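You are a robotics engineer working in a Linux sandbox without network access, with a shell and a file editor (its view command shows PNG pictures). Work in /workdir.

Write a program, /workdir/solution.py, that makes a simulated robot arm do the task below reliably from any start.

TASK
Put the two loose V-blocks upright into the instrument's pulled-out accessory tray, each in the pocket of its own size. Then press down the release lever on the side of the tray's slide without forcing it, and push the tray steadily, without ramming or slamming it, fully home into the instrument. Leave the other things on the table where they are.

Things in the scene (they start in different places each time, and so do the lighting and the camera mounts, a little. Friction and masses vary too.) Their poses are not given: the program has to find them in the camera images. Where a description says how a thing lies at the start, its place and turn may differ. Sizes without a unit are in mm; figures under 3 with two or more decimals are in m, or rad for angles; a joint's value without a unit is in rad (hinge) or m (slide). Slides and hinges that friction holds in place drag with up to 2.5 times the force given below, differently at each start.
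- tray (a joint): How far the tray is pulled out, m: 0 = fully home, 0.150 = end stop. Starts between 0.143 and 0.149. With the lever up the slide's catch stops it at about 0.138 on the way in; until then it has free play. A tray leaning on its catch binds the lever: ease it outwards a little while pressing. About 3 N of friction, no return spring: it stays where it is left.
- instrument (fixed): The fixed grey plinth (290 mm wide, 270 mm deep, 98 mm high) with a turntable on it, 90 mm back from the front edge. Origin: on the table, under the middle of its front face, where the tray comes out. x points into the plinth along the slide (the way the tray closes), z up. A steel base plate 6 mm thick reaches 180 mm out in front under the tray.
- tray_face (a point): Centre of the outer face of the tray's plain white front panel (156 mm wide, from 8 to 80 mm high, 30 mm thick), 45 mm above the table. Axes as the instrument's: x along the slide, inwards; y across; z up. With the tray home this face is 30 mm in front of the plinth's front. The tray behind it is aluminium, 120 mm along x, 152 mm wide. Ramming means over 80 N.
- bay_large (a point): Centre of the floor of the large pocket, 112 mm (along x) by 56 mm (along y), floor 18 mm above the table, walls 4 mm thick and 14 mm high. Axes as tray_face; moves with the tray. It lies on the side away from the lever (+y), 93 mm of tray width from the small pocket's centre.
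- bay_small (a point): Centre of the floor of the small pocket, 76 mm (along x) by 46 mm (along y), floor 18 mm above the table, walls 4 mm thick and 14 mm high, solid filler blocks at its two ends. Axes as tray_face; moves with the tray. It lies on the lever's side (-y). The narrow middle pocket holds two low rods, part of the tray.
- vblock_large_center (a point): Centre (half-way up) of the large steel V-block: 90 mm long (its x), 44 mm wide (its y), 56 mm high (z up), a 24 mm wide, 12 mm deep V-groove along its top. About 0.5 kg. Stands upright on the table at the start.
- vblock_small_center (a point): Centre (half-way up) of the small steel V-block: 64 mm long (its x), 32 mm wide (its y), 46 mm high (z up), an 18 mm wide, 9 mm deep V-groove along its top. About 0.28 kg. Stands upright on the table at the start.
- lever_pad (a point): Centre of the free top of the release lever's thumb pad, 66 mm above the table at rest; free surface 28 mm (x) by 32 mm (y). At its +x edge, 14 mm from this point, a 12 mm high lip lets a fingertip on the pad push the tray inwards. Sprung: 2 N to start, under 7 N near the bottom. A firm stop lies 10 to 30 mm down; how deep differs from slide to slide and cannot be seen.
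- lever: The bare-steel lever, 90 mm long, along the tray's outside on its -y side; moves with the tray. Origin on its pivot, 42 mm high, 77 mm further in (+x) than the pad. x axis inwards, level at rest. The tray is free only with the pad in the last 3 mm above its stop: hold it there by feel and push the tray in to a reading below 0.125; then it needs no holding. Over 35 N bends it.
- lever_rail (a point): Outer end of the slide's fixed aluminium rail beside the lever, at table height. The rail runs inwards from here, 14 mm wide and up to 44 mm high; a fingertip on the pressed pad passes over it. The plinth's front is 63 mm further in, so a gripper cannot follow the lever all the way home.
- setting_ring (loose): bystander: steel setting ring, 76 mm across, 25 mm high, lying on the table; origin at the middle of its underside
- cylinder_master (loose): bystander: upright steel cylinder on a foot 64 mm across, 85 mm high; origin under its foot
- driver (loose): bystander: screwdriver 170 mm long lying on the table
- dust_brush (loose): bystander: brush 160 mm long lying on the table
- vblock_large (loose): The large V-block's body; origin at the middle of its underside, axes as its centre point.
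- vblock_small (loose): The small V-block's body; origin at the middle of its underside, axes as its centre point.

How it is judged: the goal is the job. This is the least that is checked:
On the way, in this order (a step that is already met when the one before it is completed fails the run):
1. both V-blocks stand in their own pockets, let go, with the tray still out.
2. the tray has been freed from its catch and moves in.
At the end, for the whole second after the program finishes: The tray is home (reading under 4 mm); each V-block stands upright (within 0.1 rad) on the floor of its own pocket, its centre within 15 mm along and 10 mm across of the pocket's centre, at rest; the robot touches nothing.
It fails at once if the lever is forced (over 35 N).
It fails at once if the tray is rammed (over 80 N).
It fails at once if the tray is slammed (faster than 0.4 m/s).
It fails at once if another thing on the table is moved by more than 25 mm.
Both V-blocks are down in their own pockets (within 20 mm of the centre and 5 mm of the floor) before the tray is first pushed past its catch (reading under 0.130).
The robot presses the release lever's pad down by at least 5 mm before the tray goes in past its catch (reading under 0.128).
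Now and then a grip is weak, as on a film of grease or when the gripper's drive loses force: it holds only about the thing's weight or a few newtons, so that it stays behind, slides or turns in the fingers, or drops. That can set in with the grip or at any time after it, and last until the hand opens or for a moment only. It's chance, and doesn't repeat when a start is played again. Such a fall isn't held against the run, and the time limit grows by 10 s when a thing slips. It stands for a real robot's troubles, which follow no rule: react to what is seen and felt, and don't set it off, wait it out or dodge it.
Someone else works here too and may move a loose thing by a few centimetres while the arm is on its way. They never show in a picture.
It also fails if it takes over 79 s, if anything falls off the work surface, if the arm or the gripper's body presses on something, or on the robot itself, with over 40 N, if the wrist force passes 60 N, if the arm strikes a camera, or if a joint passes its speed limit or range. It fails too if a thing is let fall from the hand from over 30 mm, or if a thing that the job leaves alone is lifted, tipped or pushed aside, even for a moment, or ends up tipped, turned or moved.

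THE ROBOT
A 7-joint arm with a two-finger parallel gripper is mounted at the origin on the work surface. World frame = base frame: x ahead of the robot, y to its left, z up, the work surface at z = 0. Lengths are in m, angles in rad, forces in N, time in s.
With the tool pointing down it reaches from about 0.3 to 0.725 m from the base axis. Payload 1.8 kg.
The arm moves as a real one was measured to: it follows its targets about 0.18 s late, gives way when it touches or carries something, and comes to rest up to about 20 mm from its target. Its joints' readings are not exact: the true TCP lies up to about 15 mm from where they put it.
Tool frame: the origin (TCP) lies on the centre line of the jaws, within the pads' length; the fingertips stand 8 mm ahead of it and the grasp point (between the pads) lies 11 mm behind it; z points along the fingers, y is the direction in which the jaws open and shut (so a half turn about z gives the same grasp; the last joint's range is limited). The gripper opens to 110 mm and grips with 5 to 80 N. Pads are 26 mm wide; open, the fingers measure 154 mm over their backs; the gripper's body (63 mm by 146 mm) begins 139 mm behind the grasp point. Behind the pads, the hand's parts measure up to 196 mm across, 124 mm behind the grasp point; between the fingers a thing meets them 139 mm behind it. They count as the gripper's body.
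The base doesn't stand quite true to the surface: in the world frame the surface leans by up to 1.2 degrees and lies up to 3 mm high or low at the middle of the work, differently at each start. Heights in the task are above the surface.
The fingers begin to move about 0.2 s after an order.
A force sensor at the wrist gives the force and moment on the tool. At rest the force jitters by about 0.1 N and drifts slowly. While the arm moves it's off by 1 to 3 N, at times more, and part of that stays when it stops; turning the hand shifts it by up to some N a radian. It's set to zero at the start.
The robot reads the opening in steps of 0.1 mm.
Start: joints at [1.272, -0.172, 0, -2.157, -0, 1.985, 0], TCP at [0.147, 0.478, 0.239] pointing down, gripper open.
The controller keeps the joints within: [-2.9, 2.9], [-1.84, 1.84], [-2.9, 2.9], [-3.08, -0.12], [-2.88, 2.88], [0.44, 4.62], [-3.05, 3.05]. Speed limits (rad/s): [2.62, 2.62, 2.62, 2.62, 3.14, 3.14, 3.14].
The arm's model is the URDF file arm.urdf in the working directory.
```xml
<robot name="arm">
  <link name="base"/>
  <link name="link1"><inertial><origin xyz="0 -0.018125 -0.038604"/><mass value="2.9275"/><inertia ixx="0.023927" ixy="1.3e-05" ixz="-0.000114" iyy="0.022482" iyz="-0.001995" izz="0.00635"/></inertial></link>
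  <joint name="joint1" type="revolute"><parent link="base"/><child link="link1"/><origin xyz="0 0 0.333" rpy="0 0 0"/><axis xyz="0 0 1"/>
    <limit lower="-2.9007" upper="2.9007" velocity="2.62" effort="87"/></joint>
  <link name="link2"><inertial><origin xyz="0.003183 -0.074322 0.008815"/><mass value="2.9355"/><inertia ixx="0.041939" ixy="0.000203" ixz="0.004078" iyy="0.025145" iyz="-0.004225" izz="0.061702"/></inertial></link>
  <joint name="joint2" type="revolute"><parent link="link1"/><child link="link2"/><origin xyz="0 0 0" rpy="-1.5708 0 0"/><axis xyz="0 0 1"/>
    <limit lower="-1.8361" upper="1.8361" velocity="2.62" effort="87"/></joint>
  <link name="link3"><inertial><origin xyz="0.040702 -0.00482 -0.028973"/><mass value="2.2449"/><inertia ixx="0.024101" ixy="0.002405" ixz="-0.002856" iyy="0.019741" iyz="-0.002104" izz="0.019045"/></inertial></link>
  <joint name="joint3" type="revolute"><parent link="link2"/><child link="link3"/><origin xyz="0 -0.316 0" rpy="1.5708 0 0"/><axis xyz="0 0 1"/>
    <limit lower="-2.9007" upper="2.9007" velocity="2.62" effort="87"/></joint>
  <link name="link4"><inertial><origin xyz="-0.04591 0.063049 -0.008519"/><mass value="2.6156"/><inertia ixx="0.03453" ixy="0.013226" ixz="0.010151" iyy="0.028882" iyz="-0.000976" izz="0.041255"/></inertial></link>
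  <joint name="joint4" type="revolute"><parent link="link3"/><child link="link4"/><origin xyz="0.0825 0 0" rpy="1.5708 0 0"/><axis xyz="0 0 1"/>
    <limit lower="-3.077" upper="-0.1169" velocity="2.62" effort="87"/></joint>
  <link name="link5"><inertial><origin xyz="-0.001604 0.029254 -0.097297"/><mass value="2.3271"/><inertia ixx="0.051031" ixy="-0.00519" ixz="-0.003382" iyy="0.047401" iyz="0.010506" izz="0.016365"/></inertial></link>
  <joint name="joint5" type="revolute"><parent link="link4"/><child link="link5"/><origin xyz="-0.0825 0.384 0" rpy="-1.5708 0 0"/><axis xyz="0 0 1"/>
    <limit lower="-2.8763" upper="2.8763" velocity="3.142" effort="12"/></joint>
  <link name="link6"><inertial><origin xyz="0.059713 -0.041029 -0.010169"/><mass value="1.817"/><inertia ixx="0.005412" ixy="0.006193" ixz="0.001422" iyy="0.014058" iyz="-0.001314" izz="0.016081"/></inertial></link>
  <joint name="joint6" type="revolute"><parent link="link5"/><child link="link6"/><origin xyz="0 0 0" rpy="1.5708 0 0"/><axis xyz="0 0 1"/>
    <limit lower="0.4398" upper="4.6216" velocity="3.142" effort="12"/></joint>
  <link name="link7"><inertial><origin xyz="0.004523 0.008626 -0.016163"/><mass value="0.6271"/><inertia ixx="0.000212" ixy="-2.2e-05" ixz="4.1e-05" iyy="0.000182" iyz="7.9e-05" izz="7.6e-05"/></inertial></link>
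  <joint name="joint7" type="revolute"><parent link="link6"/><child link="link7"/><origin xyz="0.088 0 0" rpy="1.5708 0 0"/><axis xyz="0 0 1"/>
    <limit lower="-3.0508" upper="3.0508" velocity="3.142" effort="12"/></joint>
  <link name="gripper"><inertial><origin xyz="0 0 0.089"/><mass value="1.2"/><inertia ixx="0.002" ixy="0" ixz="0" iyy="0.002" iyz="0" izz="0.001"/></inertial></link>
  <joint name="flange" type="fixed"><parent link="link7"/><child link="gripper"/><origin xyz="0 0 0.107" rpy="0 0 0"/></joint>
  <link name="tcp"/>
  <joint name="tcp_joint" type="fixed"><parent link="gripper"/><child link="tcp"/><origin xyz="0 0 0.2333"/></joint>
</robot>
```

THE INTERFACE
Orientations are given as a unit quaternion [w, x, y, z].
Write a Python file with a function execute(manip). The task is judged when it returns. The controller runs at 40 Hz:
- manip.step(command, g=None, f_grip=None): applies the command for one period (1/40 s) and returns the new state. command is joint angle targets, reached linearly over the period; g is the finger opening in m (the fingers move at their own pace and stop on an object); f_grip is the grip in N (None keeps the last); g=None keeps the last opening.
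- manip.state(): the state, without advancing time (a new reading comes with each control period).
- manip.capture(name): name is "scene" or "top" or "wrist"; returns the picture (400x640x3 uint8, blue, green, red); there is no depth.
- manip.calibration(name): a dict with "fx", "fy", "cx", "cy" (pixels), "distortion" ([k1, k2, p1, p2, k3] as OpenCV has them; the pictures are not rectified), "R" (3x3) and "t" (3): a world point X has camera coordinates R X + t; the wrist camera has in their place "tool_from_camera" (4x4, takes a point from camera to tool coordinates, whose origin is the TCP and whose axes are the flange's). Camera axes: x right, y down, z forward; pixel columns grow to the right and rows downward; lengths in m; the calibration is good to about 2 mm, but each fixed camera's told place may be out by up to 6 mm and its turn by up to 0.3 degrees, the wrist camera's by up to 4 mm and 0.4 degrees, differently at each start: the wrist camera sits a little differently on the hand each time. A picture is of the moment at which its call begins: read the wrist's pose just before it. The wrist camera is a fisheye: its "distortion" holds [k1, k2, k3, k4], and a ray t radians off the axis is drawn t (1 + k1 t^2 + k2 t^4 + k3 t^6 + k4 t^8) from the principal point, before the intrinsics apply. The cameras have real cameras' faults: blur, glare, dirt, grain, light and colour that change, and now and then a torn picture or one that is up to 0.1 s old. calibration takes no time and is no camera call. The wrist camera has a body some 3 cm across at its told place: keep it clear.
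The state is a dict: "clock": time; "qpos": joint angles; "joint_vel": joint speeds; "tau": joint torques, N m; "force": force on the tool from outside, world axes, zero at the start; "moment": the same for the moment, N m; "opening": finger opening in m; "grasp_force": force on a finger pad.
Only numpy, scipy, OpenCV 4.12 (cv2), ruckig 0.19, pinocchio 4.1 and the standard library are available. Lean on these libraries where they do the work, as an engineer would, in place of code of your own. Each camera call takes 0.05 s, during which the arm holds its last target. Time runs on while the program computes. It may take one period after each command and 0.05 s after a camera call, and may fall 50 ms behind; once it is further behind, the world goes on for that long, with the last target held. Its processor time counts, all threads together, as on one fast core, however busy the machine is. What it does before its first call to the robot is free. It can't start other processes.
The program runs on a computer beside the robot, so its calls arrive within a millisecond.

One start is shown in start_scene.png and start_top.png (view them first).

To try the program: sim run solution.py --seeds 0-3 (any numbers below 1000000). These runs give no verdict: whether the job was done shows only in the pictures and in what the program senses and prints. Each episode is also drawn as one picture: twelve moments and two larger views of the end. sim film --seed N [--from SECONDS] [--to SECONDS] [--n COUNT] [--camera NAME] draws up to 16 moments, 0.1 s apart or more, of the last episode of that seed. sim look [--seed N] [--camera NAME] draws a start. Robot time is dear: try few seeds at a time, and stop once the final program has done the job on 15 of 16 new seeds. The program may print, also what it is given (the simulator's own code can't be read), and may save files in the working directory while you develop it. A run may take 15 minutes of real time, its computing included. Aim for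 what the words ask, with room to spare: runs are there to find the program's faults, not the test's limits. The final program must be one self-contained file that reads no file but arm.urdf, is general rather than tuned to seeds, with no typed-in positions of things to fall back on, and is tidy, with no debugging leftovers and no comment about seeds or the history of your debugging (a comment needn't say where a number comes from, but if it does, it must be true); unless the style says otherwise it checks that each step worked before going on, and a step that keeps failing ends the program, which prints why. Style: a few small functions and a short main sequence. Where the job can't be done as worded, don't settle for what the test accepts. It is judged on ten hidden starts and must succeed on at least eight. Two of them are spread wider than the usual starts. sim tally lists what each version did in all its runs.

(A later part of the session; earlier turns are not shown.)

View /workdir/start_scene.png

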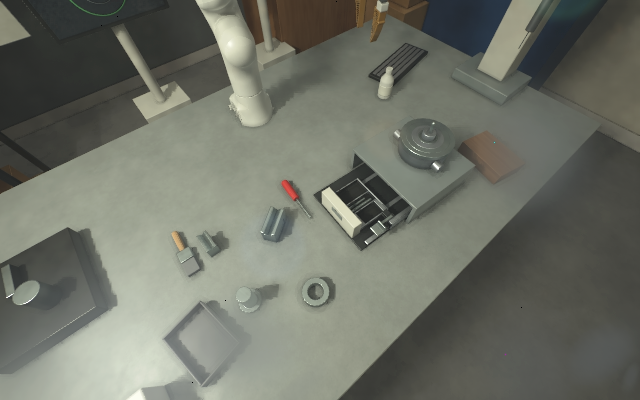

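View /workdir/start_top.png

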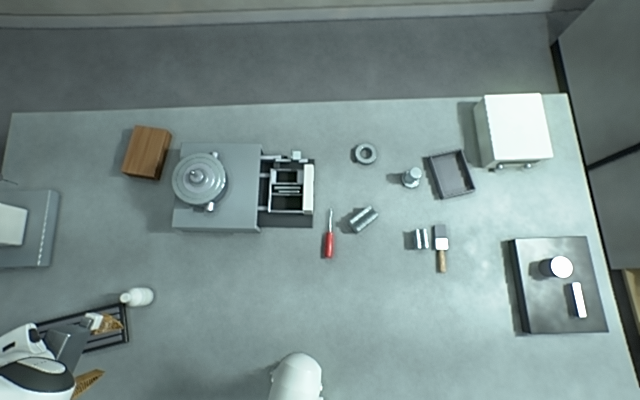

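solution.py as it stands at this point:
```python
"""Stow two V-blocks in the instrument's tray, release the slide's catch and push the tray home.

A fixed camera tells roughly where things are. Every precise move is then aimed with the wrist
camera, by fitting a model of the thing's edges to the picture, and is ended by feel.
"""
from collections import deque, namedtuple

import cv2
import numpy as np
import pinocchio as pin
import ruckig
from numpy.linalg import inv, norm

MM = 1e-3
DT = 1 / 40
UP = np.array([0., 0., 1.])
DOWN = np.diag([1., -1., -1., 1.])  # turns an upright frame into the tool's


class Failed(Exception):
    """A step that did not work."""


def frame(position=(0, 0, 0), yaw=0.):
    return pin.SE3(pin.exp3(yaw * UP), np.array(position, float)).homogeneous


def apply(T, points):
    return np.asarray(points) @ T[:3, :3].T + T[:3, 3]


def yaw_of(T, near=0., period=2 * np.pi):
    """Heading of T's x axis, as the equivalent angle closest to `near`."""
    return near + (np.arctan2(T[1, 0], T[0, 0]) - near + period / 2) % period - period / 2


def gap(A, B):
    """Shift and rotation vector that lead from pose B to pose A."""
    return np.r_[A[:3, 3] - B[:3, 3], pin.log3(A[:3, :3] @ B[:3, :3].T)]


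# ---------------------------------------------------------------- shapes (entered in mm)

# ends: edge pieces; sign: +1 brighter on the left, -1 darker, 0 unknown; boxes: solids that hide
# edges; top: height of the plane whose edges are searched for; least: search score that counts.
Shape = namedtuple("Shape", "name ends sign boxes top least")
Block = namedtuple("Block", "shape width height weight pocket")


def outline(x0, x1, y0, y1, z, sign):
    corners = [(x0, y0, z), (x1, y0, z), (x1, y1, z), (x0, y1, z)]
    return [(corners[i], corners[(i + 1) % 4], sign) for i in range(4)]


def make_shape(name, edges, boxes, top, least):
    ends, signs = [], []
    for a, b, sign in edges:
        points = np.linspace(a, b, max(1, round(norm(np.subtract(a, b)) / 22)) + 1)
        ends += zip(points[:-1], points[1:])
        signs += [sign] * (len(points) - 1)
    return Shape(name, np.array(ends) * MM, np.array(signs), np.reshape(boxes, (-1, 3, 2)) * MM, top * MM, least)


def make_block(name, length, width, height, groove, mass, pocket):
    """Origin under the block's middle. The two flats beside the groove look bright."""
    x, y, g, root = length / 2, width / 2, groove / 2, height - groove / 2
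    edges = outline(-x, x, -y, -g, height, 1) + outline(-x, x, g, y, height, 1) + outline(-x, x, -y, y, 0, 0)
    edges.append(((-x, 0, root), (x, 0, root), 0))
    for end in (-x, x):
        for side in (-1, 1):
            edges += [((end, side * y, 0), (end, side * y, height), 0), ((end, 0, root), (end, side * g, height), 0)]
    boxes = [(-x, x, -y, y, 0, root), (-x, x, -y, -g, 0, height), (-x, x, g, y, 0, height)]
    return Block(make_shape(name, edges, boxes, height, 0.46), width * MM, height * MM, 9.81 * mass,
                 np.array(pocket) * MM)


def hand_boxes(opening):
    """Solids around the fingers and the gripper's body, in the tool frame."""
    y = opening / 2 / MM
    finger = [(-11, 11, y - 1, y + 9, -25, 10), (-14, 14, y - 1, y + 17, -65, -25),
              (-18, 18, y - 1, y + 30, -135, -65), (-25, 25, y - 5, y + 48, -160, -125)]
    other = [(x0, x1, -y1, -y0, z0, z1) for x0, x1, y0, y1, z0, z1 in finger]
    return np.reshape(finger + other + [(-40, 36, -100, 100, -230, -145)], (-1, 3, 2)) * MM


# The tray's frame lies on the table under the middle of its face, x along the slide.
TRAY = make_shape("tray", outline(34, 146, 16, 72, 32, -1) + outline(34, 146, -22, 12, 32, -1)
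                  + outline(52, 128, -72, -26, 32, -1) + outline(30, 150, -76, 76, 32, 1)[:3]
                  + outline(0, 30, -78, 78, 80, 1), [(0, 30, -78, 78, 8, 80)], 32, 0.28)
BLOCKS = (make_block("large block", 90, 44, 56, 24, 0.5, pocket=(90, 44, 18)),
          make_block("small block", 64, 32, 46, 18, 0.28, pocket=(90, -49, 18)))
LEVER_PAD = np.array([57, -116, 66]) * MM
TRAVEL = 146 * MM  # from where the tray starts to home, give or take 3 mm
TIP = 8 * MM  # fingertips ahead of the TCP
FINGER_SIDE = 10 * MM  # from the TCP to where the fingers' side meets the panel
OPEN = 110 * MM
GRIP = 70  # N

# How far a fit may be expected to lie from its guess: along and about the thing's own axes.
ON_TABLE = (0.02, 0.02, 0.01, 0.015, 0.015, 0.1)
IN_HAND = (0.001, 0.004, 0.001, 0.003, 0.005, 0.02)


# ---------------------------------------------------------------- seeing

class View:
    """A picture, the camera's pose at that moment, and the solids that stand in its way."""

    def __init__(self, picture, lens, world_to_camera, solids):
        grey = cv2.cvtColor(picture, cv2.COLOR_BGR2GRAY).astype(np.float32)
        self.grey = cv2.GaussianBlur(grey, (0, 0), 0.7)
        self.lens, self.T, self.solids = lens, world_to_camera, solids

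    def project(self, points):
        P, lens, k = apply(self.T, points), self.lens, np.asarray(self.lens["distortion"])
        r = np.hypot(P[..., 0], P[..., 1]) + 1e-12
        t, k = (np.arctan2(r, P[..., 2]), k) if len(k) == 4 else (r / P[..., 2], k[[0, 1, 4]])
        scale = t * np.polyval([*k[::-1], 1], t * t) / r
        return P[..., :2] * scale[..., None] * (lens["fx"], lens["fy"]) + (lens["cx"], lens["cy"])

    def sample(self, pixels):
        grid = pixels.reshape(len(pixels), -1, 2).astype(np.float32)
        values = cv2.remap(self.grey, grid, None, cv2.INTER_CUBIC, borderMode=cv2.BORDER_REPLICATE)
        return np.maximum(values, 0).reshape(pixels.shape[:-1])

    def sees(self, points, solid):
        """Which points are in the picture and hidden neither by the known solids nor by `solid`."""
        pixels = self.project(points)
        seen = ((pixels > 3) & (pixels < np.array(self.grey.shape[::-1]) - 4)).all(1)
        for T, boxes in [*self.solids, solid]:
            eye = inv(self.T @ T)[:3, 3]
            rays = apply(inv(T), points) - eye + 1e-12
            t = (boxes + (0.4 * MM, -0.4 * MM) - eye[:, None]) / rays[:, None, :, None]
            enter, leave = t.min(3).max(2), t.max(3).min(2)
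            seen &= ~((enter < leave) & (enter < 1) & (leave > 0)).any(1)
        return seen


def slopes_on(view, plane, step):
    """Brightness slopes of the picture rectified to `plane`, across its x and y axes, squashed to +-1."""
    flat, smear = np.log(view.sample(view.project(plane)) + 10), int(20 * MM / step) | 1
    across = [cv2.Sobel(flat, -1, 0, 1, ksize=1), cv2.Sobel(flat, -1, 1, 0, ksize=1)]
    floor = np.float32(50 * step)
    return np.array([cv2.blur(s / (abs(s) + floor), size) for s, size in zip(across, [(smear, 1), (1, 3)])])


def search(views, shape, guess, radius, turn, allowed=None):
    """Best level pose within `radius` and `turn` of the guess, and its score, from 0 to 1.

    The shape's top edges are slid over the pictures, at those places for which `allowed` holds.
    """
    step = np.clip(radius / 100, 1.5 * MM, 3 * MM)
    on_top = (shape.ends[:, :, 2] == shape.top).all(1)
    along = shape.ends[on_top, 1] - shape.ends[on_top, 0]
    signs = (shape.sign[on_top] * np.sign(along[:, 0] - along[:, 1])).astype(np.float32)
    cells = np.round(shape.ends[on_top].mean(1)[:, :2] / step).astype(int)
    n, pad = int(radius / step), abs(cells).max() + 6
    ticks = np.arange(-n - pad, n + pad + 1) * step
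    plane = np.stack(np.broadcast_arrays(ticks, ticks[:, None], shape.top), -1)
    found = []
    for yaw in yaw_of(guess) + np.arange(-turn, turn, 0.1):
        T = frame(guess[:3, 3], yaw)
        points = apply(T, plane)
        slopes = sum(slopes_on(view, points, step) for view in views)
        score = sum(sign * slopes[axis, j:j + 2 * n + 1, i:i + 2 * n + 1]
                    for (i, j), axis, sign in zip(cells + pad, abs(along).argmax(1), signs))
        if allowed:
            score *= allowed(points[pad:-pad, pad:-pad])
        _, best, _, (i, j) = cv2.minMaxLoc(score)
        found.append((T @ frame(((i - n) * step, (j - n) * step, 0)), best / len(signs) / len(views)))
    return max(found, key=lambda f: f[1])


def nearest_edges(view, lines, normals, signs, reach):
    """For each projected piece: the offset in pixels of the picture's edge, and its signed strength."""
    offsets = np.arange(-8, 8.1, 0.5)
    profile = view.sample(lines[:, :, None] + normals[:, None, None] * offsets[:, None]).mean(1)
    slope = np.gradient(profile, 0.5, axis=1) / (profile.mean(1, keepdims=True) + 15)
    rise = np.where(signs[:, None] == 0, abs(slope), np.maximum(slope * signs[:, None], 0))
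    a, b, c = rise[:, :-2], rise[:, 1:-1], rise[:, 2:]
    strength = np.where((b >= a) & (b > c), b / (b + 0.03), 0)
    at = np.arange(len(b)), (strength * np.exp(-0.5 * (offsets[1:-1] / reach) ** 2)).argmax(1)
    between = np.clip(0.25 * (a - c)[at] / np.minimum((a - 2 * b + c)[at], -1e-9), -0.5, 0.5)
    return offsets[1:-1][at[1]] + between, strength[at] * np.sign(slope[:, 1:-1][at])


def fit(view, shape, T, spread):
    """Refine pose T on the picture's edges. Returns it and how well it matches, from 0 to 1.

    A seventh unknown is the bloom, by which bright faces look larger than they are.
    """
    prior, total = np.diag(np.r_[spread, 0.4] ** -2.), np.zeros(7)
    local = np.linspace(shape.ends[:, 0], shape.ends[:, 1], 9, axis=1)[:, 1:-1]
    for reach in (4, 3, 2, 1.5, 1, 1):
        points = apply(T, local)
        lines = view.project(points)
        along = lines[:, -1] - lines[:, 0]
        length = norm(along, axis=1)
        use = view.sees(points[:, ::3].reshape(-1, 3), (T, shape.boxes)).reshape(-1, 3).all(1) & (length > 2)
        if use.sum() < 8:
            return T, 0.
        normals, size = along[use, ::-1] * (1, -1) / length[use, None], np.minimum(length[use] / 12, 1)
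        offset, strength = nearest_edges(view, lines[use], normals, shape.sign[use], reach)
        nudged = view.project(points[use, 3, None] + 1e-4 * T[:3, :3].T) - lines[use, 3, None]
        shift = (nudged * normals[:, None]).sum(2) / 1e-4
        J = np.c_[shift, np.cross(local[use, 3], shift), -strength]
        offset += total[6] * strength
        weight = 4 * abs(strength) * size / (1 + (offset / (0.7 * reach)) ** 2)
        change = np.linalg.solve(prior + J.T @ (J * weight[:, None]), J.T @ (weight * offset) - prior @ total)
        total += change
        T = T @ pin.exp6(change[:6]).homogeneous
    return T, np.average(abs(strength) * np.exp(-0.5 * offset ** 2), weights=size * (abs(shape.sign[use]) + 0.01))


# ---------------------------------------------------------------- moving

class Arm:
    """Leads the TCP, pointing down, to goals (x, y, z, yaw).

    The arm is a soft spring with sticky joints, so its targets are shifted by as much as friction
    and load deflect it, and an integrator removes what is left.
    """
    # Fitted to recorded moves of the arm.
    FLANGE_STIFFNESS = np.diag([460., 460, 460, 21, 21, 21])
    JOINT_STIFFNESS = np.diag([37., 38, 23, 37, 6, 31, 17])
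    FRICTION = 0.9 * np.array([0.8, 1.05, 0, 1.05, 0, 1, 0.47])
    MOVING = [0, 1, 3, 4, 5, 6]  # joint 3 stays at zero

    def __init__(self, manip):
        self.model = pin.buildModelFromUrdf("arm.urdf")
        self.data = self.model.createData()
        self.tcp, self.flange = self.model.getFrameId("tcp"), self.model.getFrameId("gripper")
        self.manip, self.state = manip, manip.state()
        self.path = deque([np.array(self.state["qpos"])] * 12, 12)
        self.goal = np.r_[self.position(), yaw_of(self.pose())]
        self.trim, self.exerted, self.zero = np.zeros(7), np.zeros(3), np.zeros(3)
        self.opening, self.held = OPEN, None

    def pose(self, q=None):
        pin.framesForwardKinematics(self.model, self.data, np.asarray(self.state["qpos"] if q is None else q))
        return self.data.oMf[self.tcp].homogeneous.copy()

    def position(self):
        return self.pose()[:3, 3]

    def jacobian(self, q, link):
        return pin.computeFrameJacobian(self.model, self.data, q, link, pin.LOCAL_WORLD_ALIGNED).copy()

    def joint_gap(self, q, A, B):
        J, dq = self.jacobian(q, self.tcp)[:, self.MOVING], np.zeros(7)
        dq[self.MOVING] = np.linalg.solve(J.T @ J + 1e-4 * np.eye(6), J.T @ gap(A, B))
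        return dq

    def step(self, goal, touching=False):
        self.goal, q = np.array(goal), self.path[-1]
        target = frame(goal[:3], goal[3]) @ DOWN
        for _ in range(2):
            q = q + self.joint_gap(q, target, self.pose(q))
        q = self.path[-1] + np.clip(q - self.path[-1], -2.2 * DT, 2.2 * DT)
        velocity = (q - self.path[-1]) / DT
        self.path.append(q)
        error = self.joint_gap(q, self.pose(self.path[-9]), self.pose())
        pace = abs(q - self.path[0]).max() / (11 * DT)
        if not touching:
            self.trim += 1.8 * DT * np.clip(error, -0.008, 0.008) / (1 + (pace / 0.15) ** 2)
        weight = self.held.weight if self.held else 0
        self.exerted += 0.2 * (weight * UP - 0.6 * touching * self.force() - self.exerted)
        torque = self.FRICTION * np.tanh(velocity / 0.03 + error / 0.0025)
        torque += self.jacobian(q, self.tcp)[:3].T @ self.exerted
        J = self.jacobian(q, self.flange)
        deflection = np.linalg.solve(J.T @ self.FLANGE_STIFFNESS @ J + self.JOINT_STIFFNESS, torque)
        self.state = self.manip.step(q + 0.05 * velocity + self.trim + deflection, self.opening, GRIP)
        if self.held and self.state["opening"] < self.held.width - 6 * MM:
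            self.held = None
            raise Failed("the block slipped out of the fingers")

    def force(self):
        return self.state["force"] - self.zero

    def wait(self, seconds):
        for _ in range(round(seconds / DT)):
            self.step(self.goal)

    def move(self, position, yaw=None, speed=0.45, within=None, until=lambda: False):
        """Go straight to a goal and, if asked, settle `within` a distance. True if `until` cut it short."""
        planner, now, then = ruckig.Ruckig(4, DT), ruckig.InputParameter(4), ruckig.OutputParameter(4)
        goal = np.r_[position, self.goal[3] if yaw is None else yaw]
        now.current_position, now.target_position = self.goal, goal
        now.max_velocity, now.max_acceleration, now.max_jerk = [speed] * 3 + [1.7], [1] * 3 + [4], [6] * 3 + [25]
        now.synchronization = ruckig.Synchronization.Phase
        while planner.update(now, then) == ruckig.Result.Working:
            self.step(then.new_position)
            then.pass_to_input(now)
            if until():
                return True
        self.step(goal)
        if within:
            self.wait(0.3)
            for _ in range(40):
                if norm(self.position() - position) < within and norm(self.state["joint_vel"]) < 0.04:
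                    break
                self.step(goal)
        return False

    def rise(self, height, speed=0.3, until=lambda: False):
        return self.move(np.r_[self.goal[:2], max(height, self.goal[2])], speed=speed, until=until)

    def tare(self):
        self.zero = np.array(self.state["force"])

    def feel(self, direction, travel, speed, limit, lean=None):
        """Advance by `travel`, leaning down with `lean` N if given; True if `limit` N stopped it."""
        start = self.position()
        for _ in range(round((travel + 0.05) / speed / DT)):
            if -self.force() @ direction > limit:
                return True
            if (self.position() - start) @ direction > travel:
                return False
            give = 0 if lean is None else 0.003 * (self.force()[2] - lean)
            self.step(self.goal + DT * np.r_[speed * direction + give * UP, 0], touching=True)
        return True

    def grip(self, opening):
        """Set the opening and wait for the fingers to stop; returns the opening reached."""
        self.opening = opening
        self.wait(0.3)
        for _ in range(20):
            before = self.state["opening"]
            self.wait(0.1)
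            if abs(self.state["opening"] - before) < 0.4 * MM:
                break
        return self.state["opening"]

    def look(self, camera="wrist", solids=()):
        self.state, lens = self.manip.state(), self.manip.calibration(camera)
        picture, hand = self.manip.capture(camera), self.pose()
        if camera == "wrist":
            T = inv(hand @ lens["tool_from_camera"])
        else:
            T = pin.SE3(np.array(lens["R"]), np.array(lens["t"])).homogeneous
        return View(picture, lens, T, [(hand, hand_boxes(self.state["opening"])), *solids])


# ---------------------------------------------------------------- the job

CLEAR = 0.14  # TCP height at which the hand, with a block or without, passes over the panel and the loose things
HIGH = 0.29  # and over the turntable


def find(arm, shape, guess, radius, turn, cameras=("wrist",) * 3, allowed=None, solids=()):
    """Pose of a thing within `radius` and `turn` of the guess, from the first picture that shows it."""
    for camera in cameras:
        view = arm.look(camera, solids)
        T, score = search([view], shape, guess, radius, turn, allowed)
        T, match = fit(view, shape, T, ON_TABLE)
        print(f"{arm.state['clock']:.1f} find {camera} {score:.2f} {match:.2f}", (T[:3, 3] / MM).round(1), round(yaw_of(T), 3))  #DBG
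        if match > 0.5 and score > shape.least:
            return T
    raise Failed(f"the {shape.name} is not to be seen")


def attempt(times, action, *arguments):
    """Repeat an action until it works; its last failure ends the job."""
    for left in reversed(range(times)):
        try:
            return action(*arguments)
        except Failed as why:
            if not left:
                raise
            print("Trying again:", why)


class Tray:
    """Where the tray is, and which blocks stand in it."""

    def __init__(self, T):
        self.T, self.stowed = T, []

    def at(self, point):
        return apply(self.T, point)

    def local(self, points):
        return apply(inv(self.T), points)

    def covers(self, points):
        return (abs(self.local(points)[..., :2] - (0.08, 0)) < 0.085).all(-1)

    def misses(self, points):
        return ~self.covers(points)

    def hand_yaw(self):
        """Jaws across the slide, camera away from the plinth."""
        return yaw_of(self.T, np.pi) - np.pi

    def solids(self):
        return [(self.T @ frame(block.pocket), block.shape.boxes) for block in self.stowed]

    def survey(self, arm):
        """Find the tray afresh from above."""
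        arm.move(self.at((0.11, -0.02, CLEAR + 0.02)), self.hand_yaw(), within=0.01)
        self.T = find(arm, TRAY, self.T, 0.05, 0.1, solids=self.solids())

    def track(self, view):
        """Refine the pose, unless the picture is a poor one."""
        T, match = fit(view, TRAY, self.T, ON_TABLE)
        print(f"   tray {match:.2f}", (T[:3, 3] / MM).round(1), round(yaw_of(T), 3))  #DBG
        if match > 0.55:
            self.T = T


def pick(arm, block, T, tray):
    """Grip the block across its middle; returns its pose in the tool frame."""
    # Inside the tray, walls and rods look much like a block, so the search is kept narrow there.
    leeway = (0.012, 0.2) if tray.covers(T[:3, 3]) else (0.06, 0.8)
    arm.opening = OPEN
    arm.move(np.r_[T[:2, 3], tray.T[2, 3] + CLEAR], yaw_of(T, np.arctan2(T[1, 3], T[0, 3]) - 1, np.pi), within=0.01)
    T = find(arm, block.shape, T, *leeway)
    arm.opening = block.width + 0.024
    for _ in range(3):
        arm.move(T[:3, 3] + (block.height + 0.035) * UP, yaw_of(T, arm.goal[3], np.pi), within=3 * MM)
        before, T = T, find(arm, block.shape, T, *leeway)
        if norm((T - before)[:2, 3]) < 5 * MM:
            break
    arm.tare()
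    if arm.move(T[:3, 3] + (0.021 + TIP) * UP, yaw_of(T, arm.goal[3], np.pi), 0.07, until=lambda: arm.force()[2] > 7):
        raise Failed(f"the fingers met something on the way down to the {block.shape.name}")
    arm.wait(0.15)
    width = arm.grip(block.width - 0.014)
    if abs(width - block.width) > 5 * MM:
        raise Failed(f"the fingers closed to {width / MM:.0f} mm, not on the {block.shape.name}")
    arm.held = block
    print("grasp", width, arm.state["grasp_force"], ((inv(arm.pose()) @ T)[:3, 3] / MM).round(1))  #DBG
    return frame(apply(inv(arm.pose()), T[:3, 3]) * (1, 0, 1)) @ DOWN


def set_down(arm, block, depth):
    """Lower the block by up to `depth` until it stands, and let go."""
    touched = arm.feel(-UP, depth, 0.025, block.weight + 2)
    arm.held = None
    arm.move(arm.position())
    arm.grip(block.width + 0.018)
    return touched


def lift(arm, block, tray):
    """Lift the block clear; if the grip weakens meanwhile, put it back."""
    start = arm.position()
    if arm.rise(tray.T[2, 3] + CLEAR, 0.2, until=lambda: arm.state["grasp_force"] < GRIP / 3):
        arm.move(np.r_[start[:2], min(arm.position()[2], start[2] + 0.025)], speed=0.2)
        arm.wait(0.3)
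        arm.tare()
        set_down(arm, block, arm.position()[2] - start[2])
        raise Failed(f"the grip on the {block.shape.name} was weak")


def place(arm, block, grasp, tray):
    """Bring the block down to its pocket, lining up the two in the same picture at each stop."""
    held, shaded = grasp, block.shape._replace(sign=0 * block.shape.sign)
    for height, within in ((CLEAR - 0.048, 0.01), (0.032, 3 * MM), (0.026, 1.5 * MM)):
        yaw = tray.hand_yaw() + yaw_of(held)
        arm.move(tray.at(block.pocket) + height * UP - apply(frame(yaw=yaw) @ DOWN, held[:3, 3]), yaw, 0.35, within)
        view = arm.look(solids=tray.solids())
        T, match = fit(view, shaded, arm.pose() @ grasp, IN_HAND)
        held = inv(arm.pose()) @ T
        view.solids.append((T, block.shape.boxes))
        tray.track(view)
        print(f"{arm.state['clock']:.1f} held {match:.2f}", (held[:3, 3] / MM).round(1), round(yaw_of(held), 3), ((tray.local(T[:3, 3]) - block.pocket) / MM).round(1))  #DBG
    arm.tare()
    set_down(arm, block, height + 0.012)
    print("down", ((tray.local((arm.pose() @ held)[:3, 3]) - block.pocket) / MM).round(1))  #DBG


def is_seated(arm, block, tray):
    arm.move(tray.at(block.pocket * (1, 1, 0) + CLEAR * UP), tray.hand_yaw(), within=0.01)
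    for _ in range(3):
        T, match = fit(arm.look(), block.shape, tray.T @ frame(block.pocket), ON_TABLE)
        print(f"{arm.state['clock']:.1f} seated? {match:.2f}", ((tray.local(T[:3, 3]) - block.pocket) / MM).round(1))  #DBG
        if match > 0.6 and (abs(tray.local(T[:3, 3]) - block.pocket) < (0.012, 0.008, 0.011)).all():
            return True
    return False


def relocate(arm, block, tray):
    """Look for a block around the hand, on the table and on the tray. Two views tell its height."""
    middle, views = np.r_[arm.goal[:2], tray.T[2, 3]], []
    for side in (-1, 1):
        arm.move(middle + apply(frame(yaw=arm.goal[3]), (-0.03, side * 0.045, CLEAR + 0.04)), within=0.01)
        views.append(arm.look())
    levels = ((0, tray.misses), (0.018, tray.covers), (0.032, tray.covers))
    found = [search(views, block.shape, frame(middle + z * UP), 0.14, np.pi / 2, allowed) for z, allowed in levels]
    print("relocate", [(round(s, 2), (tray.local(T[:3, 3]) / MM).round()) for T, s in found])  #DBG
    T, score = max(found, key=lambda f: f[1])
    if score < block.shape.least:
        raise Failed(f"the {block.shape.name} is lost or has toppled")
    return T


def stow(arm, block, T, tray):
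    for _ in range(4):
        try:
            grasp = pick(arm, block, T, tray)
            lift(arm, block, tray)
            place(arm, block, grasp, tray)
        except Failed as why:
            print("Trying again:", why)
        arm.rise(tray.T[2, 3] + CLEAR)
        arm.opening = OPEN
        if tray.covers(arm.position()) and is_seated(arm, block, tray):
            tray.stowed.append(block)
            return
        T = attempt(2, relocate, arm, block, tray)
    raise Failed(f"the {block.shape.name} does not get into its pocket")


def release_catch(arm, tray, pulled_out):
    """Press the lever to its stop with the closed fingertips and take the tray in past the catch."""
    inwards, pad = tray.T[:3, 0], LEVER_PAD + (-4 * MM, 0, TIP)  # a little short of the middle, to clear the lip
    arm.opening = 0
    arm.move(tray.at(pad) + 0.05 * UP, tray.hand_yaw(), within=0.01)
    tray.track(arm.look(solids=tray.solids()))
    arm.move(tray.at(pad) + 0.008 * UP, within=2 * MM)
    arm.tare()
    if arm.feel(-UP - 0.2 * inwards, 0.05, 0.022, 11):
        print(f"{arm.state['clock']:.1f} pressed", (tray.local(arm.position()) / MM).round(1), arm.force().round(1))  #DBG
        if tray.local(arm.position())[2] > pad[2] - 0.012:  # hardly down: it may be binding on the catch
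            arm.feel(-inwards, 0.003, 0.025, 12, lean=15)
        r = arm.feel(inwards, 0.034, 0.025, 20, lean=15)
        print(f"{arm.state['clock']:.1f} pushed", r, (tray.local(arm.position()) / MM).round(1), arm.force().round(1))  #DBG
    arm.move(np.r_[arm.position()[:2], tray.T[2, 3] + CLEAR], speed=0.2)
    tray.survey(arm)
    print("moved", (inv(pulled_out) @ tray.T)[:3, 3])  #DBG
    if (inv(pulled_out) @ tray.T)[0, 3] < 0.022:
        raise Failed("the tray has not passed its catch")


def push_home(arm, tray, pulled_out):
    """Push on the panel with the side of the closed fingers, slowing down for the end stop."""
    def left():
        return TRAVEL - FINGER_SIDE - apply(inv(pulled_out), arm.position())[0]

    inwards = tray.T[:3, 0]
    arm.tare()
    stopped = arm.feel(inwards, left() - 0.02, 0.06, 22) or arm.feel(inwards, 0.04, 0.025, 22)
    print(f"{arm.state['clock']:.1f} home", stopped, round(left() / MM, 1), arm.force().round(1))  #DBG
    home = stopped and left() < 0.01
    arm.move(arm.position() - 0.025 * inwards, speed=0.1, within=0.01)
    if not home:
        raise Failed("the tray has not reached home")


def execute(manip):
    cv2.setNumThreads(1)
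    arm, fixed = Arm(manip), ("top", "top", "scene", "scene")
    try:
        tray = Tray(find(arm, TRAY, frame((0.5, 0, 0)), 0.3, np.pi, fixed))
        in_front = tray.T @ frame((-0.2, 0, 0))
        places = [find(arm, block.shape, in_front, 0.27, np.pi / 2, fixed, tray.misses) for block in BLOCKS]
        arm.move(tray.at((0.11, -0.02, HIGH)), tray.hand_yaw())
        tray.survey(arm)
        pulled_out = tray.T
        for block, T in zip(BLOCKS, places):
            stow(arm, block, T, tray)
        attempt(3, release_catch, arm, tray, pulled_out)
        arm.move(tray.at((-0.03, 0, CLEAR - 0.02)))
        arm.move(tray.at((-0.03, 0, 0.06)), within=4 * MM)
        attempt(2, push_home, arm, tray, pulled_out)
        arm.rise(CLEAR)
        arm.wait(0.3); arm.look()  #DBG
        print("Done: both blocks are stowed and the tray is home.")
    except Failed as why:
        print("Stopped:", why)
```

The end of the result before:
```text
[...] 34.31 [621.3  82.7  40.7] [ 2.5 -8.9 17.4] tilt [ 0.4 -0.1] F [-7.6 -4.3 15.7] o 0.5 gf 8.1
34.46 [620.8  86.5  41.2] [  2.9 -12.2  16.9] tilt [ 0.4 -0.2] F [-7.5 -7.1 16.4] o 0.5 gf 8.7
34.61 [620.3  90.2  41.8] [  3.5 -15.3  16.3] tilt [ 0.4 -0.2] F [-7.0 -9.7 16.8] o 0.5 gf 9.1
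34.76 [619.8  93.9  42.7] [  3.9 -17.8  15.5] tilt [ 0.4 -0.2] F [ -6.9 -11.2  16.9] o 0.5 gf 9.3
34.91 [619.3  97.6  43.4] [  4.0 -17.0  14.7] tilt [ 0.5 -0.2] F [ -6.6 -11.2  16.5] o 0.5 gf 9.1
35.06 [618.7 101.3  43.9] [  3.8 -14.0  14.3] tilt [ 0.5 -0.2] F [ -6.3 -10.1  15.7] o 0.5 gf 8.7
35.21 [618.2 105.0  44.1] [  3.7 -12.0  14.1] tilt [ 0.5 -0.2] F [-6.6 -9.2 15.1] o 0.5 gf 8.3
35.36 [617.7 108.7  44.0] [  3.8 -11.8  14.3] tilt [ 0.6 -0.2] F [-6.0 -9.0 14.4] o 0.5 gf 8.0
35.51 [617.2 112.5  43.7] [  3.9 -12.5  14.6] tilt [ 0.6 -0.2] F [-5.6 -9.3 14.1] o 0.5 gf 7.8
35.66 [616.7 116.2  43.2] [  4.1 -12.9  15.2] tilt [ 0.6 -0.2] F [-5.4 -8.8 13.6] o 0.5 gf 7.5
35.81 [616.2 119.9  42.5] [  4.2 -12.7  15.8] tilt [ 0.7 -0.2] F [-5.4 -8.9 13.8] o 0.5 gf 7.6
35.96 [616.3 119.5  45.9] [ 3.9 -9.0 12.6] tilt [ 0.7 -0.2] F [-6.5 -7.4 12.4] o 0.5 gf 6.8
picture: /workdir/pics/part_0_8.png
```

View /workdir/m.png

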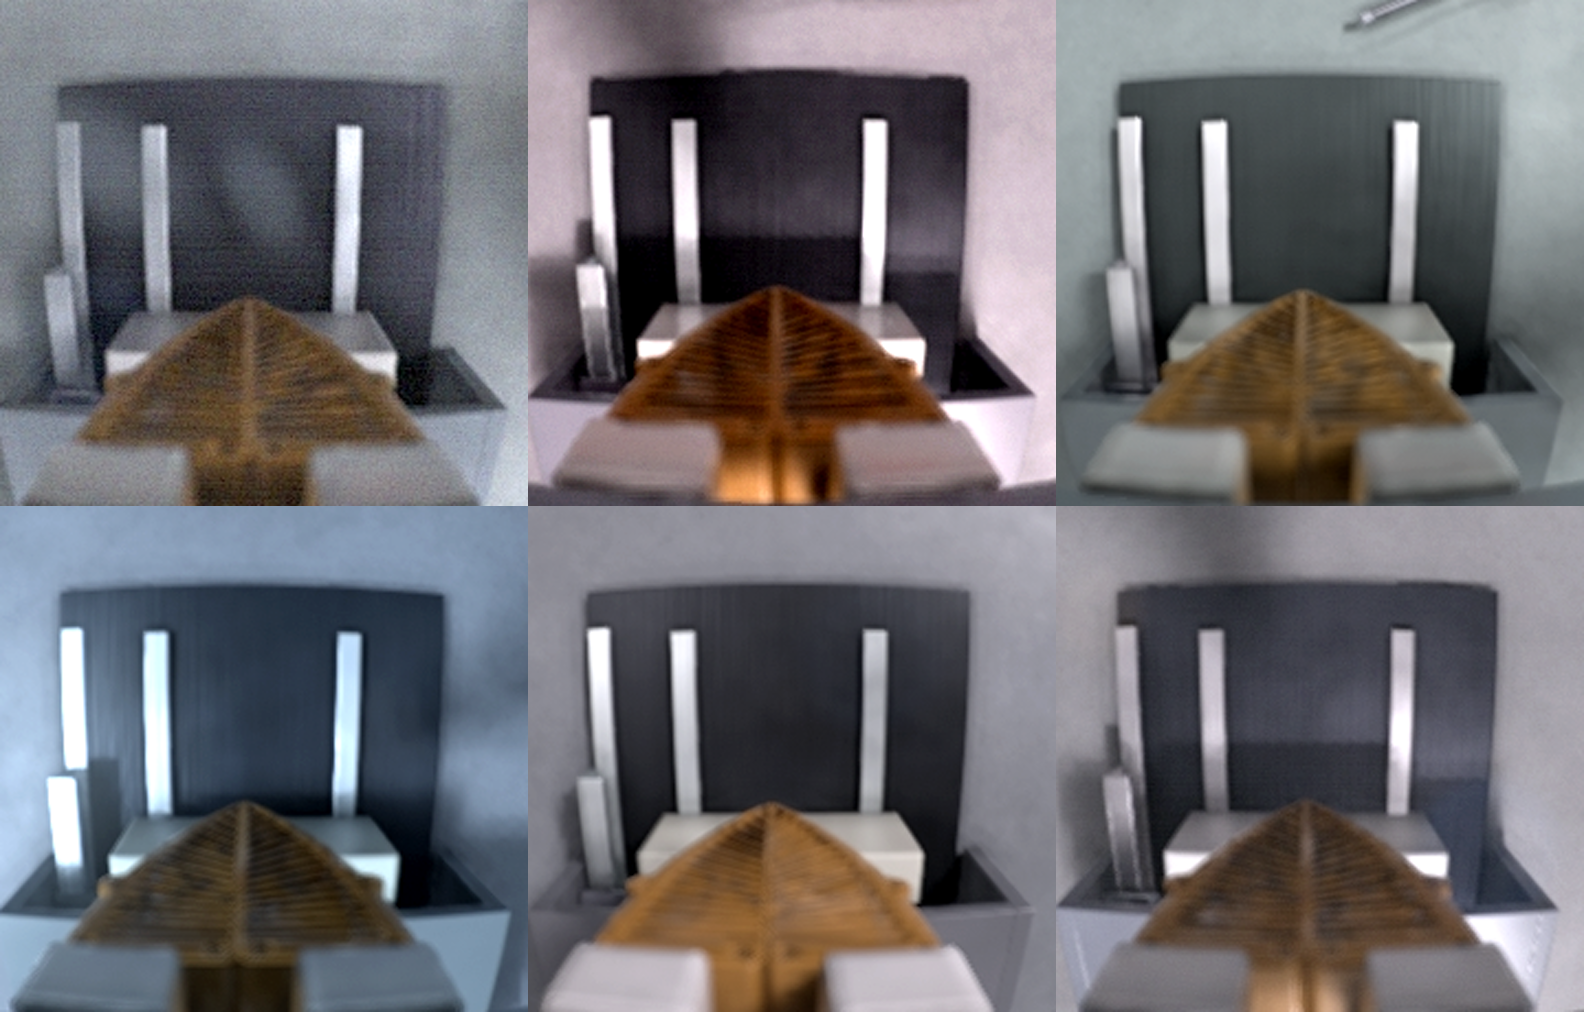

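```bash
cd /workdir; python3 - <<'E'
s=open('solution.py').read()
def rep(a,b):
    global s
    assert a in s,a
    s=s.replace(a,b)
rep("< GRIP / 3)","< 0.8 * GRIP)")
rep("        if match > 0.5 and score > shape.least:\n","        as_expected = norm((T - guess)[:2, 3]) < 5 * MM and match > 0.4\n        if as_expected or (match > 0.5 and score > shape.least):\n")
rep("(0.06, 0.8)","(0.07, 0.8)")
rep("block.width + 0.024","block.width + GAPE"); rep("block.width + 0.018","block.width + GAPE")
rep("HIGH = 0.29  # and over the turntable","HIGH = 0.29  # and over the turntable\nGAPE = 0.02  # by how much the fingers open wider than a block")
rep("(0.021 + TIP) * UP","(0.47 * block.height + TIP) * UP")
rep("""    if abs(width - block.width) > 5 * MM:
""","""    if abs(width - block.width) > 5 * MM:
        arm.grip(block.width + GAPE)
""")
rep("((CLEAR - 0.048, 0.01)","((CLEAR - 0.05, 0.01)")
open('solution.py','w').write(s)
E
cat > inj.py <<'E'

_place = place; DROP = dict(zip((b.shape.name for b in BLOCKS), WHERE))
def place(arm, block, grasp, tray):
    x = DROP.pop(block.shape.name, None); m = arm.manip; n = [0]; orig = Rec.step
    def step(c, g=None, f=None):
        if x is not None and (n[0] or tray.local(arm.position())[0] > x):
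            n[0] += 1
            if n[0] == 1: print('INJECT', arm.state['clock'], tray.local(arm.position()).round(3))
            if n[0] < 6: g = block.width + 0.003
        return orig(m, c, g, f)
    m.step = step
    try: _place(arm, block, grasp, tray)
    finally: del m.step
E
rm d/r*; i=10; for w in "-0.16,-0.09" "-0.06,-0.01" "0.02,0.05" "0.075,0.08"; do (cat solution.py rec.py; echo "WHERE=($w)"; cat inj.py) > dev.py; sim run dev.py --seeds $i | grep -v "held\|  tray\|find top"; i=$((i+1)); done
```

```text
seed 10: ran (60.99 s, 4.79 s of it while the program computed)
  peaks (forces smoothed over 0.04 s; joint_speed as a share of its limit): {'wrist_N': 17.18, 'joint_speed': 0.71}
  printed:
    4.6 find wrist 0.80 0.84 [ 522.8 -145.7    2.9] 1.459
    6.2 find wrist 0.68 0.68 [ 503.  -291.3    1.2] 0.784
    7.2 find wrist 0.67 0.64 [ 502.3 -290.     1.6] 0.777
    grasp 0.041697000000000005 69.99799091818886 [-0.4  1.1 36.3]
    INJECT 9.7083 [-0.149  0.002  0.141]
    Trying again: the block slipped out of the fingers
    relocate [(0.61, array([-146.,  -26.,   -2.])), (0.3, array([ 31., -69.,  18.])), (0.26, array([ 37., -26.,  32.]))]
    14.2 find wrist 0.62 0.70 [ 530.7 -295.7    1.2] 0.789
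    15.2 find wrist 0.63 0.61 [ 531.3 -294.4    0.6] 0.786
    grasp 0.041697000000000005 69.98227302119733 [-0.5  0.6 36.1]
    down [ 2.6 -0.8 -2. ]
    25.0 seated? 0.78 [ 0.9 -0.6 -3.3]
    26.7 find wrist 0.71 0.77 [ 465.3 -379.4   -4.6] 2.594
    27.8 find wrist 0.75 0.73 [ 465.6 -377.4   -4.7] 2.6
    grasp 0.029766 69.87039402403752 [-0.3 -1.6 31.4]
    INJECT 31.1917 [-0.081 -0.012  0.136]
    Trying again: the block slipped out of the fingers
    32.5 seated? 0.17 [-2.  -1.8 12.8]
    32.5 seated? 0.21 [-1.2 -0.4  8.7]
    32.6 seated? 0.18 [-2.3 -2.3 13.8]
    relocate [(0.62, array([102., -90.,   2.])), (0.7, array([74., 14., 18.])), (0.6, array([72., 12., 32.]))]
    36.7 find wrist 0.75 0.79 [512.4 -62.9  15.9] 1.456
    37.7 find wrist 0.69 0.75 [511.5 -66.4  15.6] 1.461
    Trying again: the fingers met something on the way down to the small block
    40.2 seated? 0.26 [-1.1 -0.3  6.9]
    40.2 seated? 0.23 [-0.4  0.4  5.8]
    40.3 seated? 0.17 [-2.6 -2.7 13.4]
    relocate [(0.59, array([101., -89.,   2.])), (0.71, array([74., 14., 18.])), (0.61, array([ 72., -12.,  32.]))]
    44.5 find wrist 0.73 0.79 [512.5 -62.3  17.4] 1.455
    45.5 find wrist 0.64 0.67 [511.7 -67.3  18.6] 1.467
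    46.2 find wrist 0.64 0.72 [511.6 -66.2  17.6] 1.461
    Trying again: the fingers met something on the way down to the small block
    48.7 seated? 0.25 [-1.  -0.2  6.5]
    48.8 seated? 0.23 [-1.2 -0.4  7. ]
    48.8 seated? 0.19 [-2.2 -3.2 12.6]
    relocate [(0.58, array([102., -90.,   2.])), (0.71, array([74., 14., 18.])), (0.61, array([72., 12., 32.]))]
    53.0 find wrist 0.74 0.82 [511.9 -67.9  19. ] 1.454
    54.0 find wrist 0.63 0.77 [511.4 -66.   16.2] 1.457
    Trying again: the fingers met something on the way down to the small block
    56.5 seated? 0.24 [-0.5 -0.2  6.6]
    56.5 seated? 0.17 [-2.  -2.5 12.5]
    56.6 seated? 0.20 [-1.8 -0.8 10.6]
    relocate [(0.6, array([102., -90.,   2.])), (0.71, array([74., 14., 18.])), (0.61, array([ 73., -12.,  32.]))]
    Stopped: the small block does not get into its pocket
    saved d/r0_25796.pkl
seed 10 drawn, picture: /workdir/pics/film_17_10.png
1 run
seed 11: ran (68.28 s, 2.3 s of it while the program computed)
  peaks (forces smoothed over 0.04 s; joint_speed as a share of its limit): {'wrist_N': 23.42, 'joint_speed': 0.65}
  printed:
    4.5 find wrist 0.83 0.80 [502.9 -83.1  -0.8] 1.406
    6.5 find wrist 0.81 0.82 [ 488.3 -176.6   -1.9] 0.096
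    7.5 find wrist 0.82 0.78 [ 488.3 -175.4   -2.6] 0.094
    grasp 0.04182 69.74548862166404 [-1.  -1.1 36.3]
    INJECT 10.775 [-0.06   0.005  0.134]
    down [-0.4 -0.1 23.6]
    16.4 seated? 0.68 [-2.5  1.4 -3.6]
    18.3 find wrist 0.71 0.73 [ 309.4 -390.1   -2.8] 0.538
    19.4 find wrist 0.74 0.72 [ 311.8 -389.2   -3.1] 0.542
    grasp 0.029643000000000003 69.89493042856338 [-0.7  0.8 31.2]
    INJECT 23.15 [-0.006 -0.     0.144]
    Trying again: the block slipped out of the fingers
    24.1 seated? 0.20 [ 1.7  1.2 -2.2]
    24.1 seated? 0.25 [0.2 1.1 1.7]
    24.1 seated? 0.29 [0.5 1.4 4.9]
    relocate [(0.41, array([103., -90.,  -1.])), (0.55, array([ 95., -49.,  17.])), (0.61, array([ 91., -49.,  31.]))]
    28.3 find wrist 0.65 0.47 [563.2   6.   31.4] -1.25
    29.2 find wrist 0.63 0.36 [566.2   6.6  33.2] -1.195
    29.2 find wrist 0.64 0.43 [564.5   5.   37.3] -1.234
    grasp 0.029643000000000003 68.70205623535412 [-0.3  2.6 31.4]
    down [-0.1 -0.8 16.4]
    38.3 seated? 0.25 [1.7 3.3 0.4]
    38.3 seated? 0.21 [ 1.6  2.7 -4.8]
    38.4 seated? 0.21 [ 1.7  2.8 -4.7]
    relocate [(0.36, array([ 138., -130.,   -2.])), (0.8, array([ 92., -42.,  18.])), (0.73, array([ 90., -43.,  32.]))]
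    42.3 find wrist 0.82 0.83 [558.3   4.1  26.7] 1.387
    43.3 find wrist 0.82 0.76 [558.3   4.   33.6] 1.397
    grasp 0.029274 69.65572815333871 [-0.2  1.4 31. ]
    down [ 0.2 -1.1 17.9]
    50.9 seated? 0.79 [-0.1 -1.6  2.4]
    55.6 pressed [  43.5 -118.2   37.4] [-1.5  0.5 11. ]
    57.4 pushed False [  78.1 -119.2   37.5] [-3.  -4.8 14.9]
    59.6 find wrist 0.41 0.73 [508.6 -44.6  -2. ] 1.405
    moved [ 0.03899217  0.00072972 -0.0004374 ]
    64.7 home True -1.2 [ -1.3 -22.3   1.9]
    Done: both blocks are stowed and the tray is home.
    saved d/r1_28596.pkl
seed 11 drawn, picture: /workdir/pics/film_18_11.png
1 run
seed 12: ran (19.6 s, 2.73 s of it while the program computed)
  peaks (forces smoothed over 0.04 s; joint_speed as a share of its limit): {'wrist_N': 8.15, 'joint_speed': 0.65}
  printed:
    4.5 find wrist 0.84 0.83 [428.3  61.7   4.4] 1.465
    6.2 find wrist 0.79 0.76 [ 4.477e+02 -1.445e+02 -1.000e-01] 2.16
    7.2 find wrist 0.67 0.63 [ 449.8 -146.4    5.1] 2.159
    grasp 0.041697000000000005 69.96757481938403 [-0.4  0.9 36. ]
    INJECT 10.7167 [0.021 0.021 0.138]
    Trying again: the block slipped out of the fingers
    11.7 seated? 0.20 [-13.6   1.1  34.3]
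    11.8 seated? 0.17 [-12.1   0.2  31.7]
    11.8 seated? 0.20 [-12.9   1.2  33.2]
    relocate [(0.34, array([ 87., -84.,  -0.])), (0.39, array([102.,  -4.,  20.])), (0.3, array([103., -13.,  34.]))]
    Trying again: the large block is lost or has toppled
    relocate [(0.4, array([ 88., -87.,  -1.])), (0.42, array([100.,  -3.,  20.])), (0.37, array([104., -17.,  33.]))]
    Stopped: the large block is lost or has toppled
    saved d/r2_31066.pkl
seed 12 drawn, picture: /workdir/pics/film_19_12.png
1 run
seed 13: ran (50.03 s, 4.03 s of it while the program computed)
  peaks (forces smoothed over 0.04 s; joint_speed as a share of its limit): {'wrist_N': 16.66, 'joint_speed': 0.37}; upsets: ['vblock_large was moved 32 mm at 5.3 s']
  printed:
    4.5 find wrist 0.87 0.84 [ 550.5 -105.4    6.2] 1.496
    6.2 find wrist 0.74 0.75 [ 508.2 -358.2    3. ] 0.742
    7.3 find wrist 0.79 0.76 [ 508.6 -355.8    1.1] 0.737
    grasp 0.041697000000000005 69.98153956468741 [-0.2  1.4 36.4]
    INJECT 11.2333 [0.079 0.042 0.141]
    Trying again: the block slipped out of the fingers
    12.3 seated? 0.79 [ 2.1 -1.9  0.9]
    13.7 find wrist 0.84 0.87 [ 540.  -221.8    3. ] 1.084
    14.8 find wrist 0.82 0.82 [ 540.7 -219.1    2.3] 1.082
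    grasp 0.029643000000000003 69.96622816557647 [-0.1  1.  31.4]
    INJECT 18.2333 [ 0.081 -0.042  0.139]
    Trying again: the block slipped out of the fingers
    19.4 seated? 0.31 [ 0.1  0.5 12.3]
    19.4 seated? 0.30 [-1.3  0.6 14.7]
    19.5 seated? 0.33 [ 0.2  0.6 12.4]
    relocate [(0.46, array([100., -90.,   2.])), (0.6, array([93., -9., 19.])), (0.51, array([103.,  13.,  33.]))]
    23.6 find wrist 0.57 0.82 [566.5 -16.6  13.3] 1.506
    24.7 find wrist 0.84 0.78 [565.6 -25.7   8.5] 1.506
    25.4 find wrist 0.84 0.80 [565.8 -25.    6.2] 1.509
    Trying again: the fingers met something on the way down to the small block
    28.0 seated? 0.28 [2.7 0.2 5.8]
    28.0 seated? 0.28 [2.4 0.5 7.1]
    28.1 seated? 0.29 [1.3 0.6 8.6]
    relocate [(0.45, array([108., -89.,   2.])), (0.62, array([93., -9., 19.])), (0.52, array([103.,  13.,  33.]))]
    32.2 find wrist 0.58 0.83 [566.5 -17.   12.9] 1.508
    33.3 find wrist 0.84 0.77 [565.5 -25.9   9.3] 1.506
    34.0 find wrist 0.85 0.79 [565.4 -24.3   5.2] 1.512
    Trying again: the fingers met something on the way down to the small block
    36.6 seated? 0.28 [1.4 0.6 9.1]
    36.6 seated? 0.26 [1.4 0.9 6.9]
    36.7 seated? 0.26 [2.  0.6 4.9]
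    relocate [(0.45, array([110., -91.,   2.])), (0.63, array([95., -9., 19.])), (0.52, array([103.,  13.,  33.]))]
    41.1 find wrist 0.58 0.83 [566.5 -16.5  13. ] 1.509
    42.1 find wrist 0.84 0.78 [565.5 -25.9   9.3] 1.506
    42.8 find wrist 0.84 0.79 [565.2 -28.    7.8] 1.511
    Trying again: the fingers met something on the way down to the small block
    45.4 seated? 0.30 [1.8 0.5 9.2]
    45.5 seated? 0.29 [2.1 0.4 8. ]
    45.5 seated? 0.30 [ 0.8  0.5 10.9]
    relocate [(0.44, array([108., -89.,   2.])), (0.62, array([95., -9., 19.])), (0.53, array([105.,  12.,  33.]))]
    Stopped: the small block does not get into its pocket
    saved d/r3_32276.pkl
seed 13 drawn, picture: /workdir/pics/film_20_13.png
1 run
```

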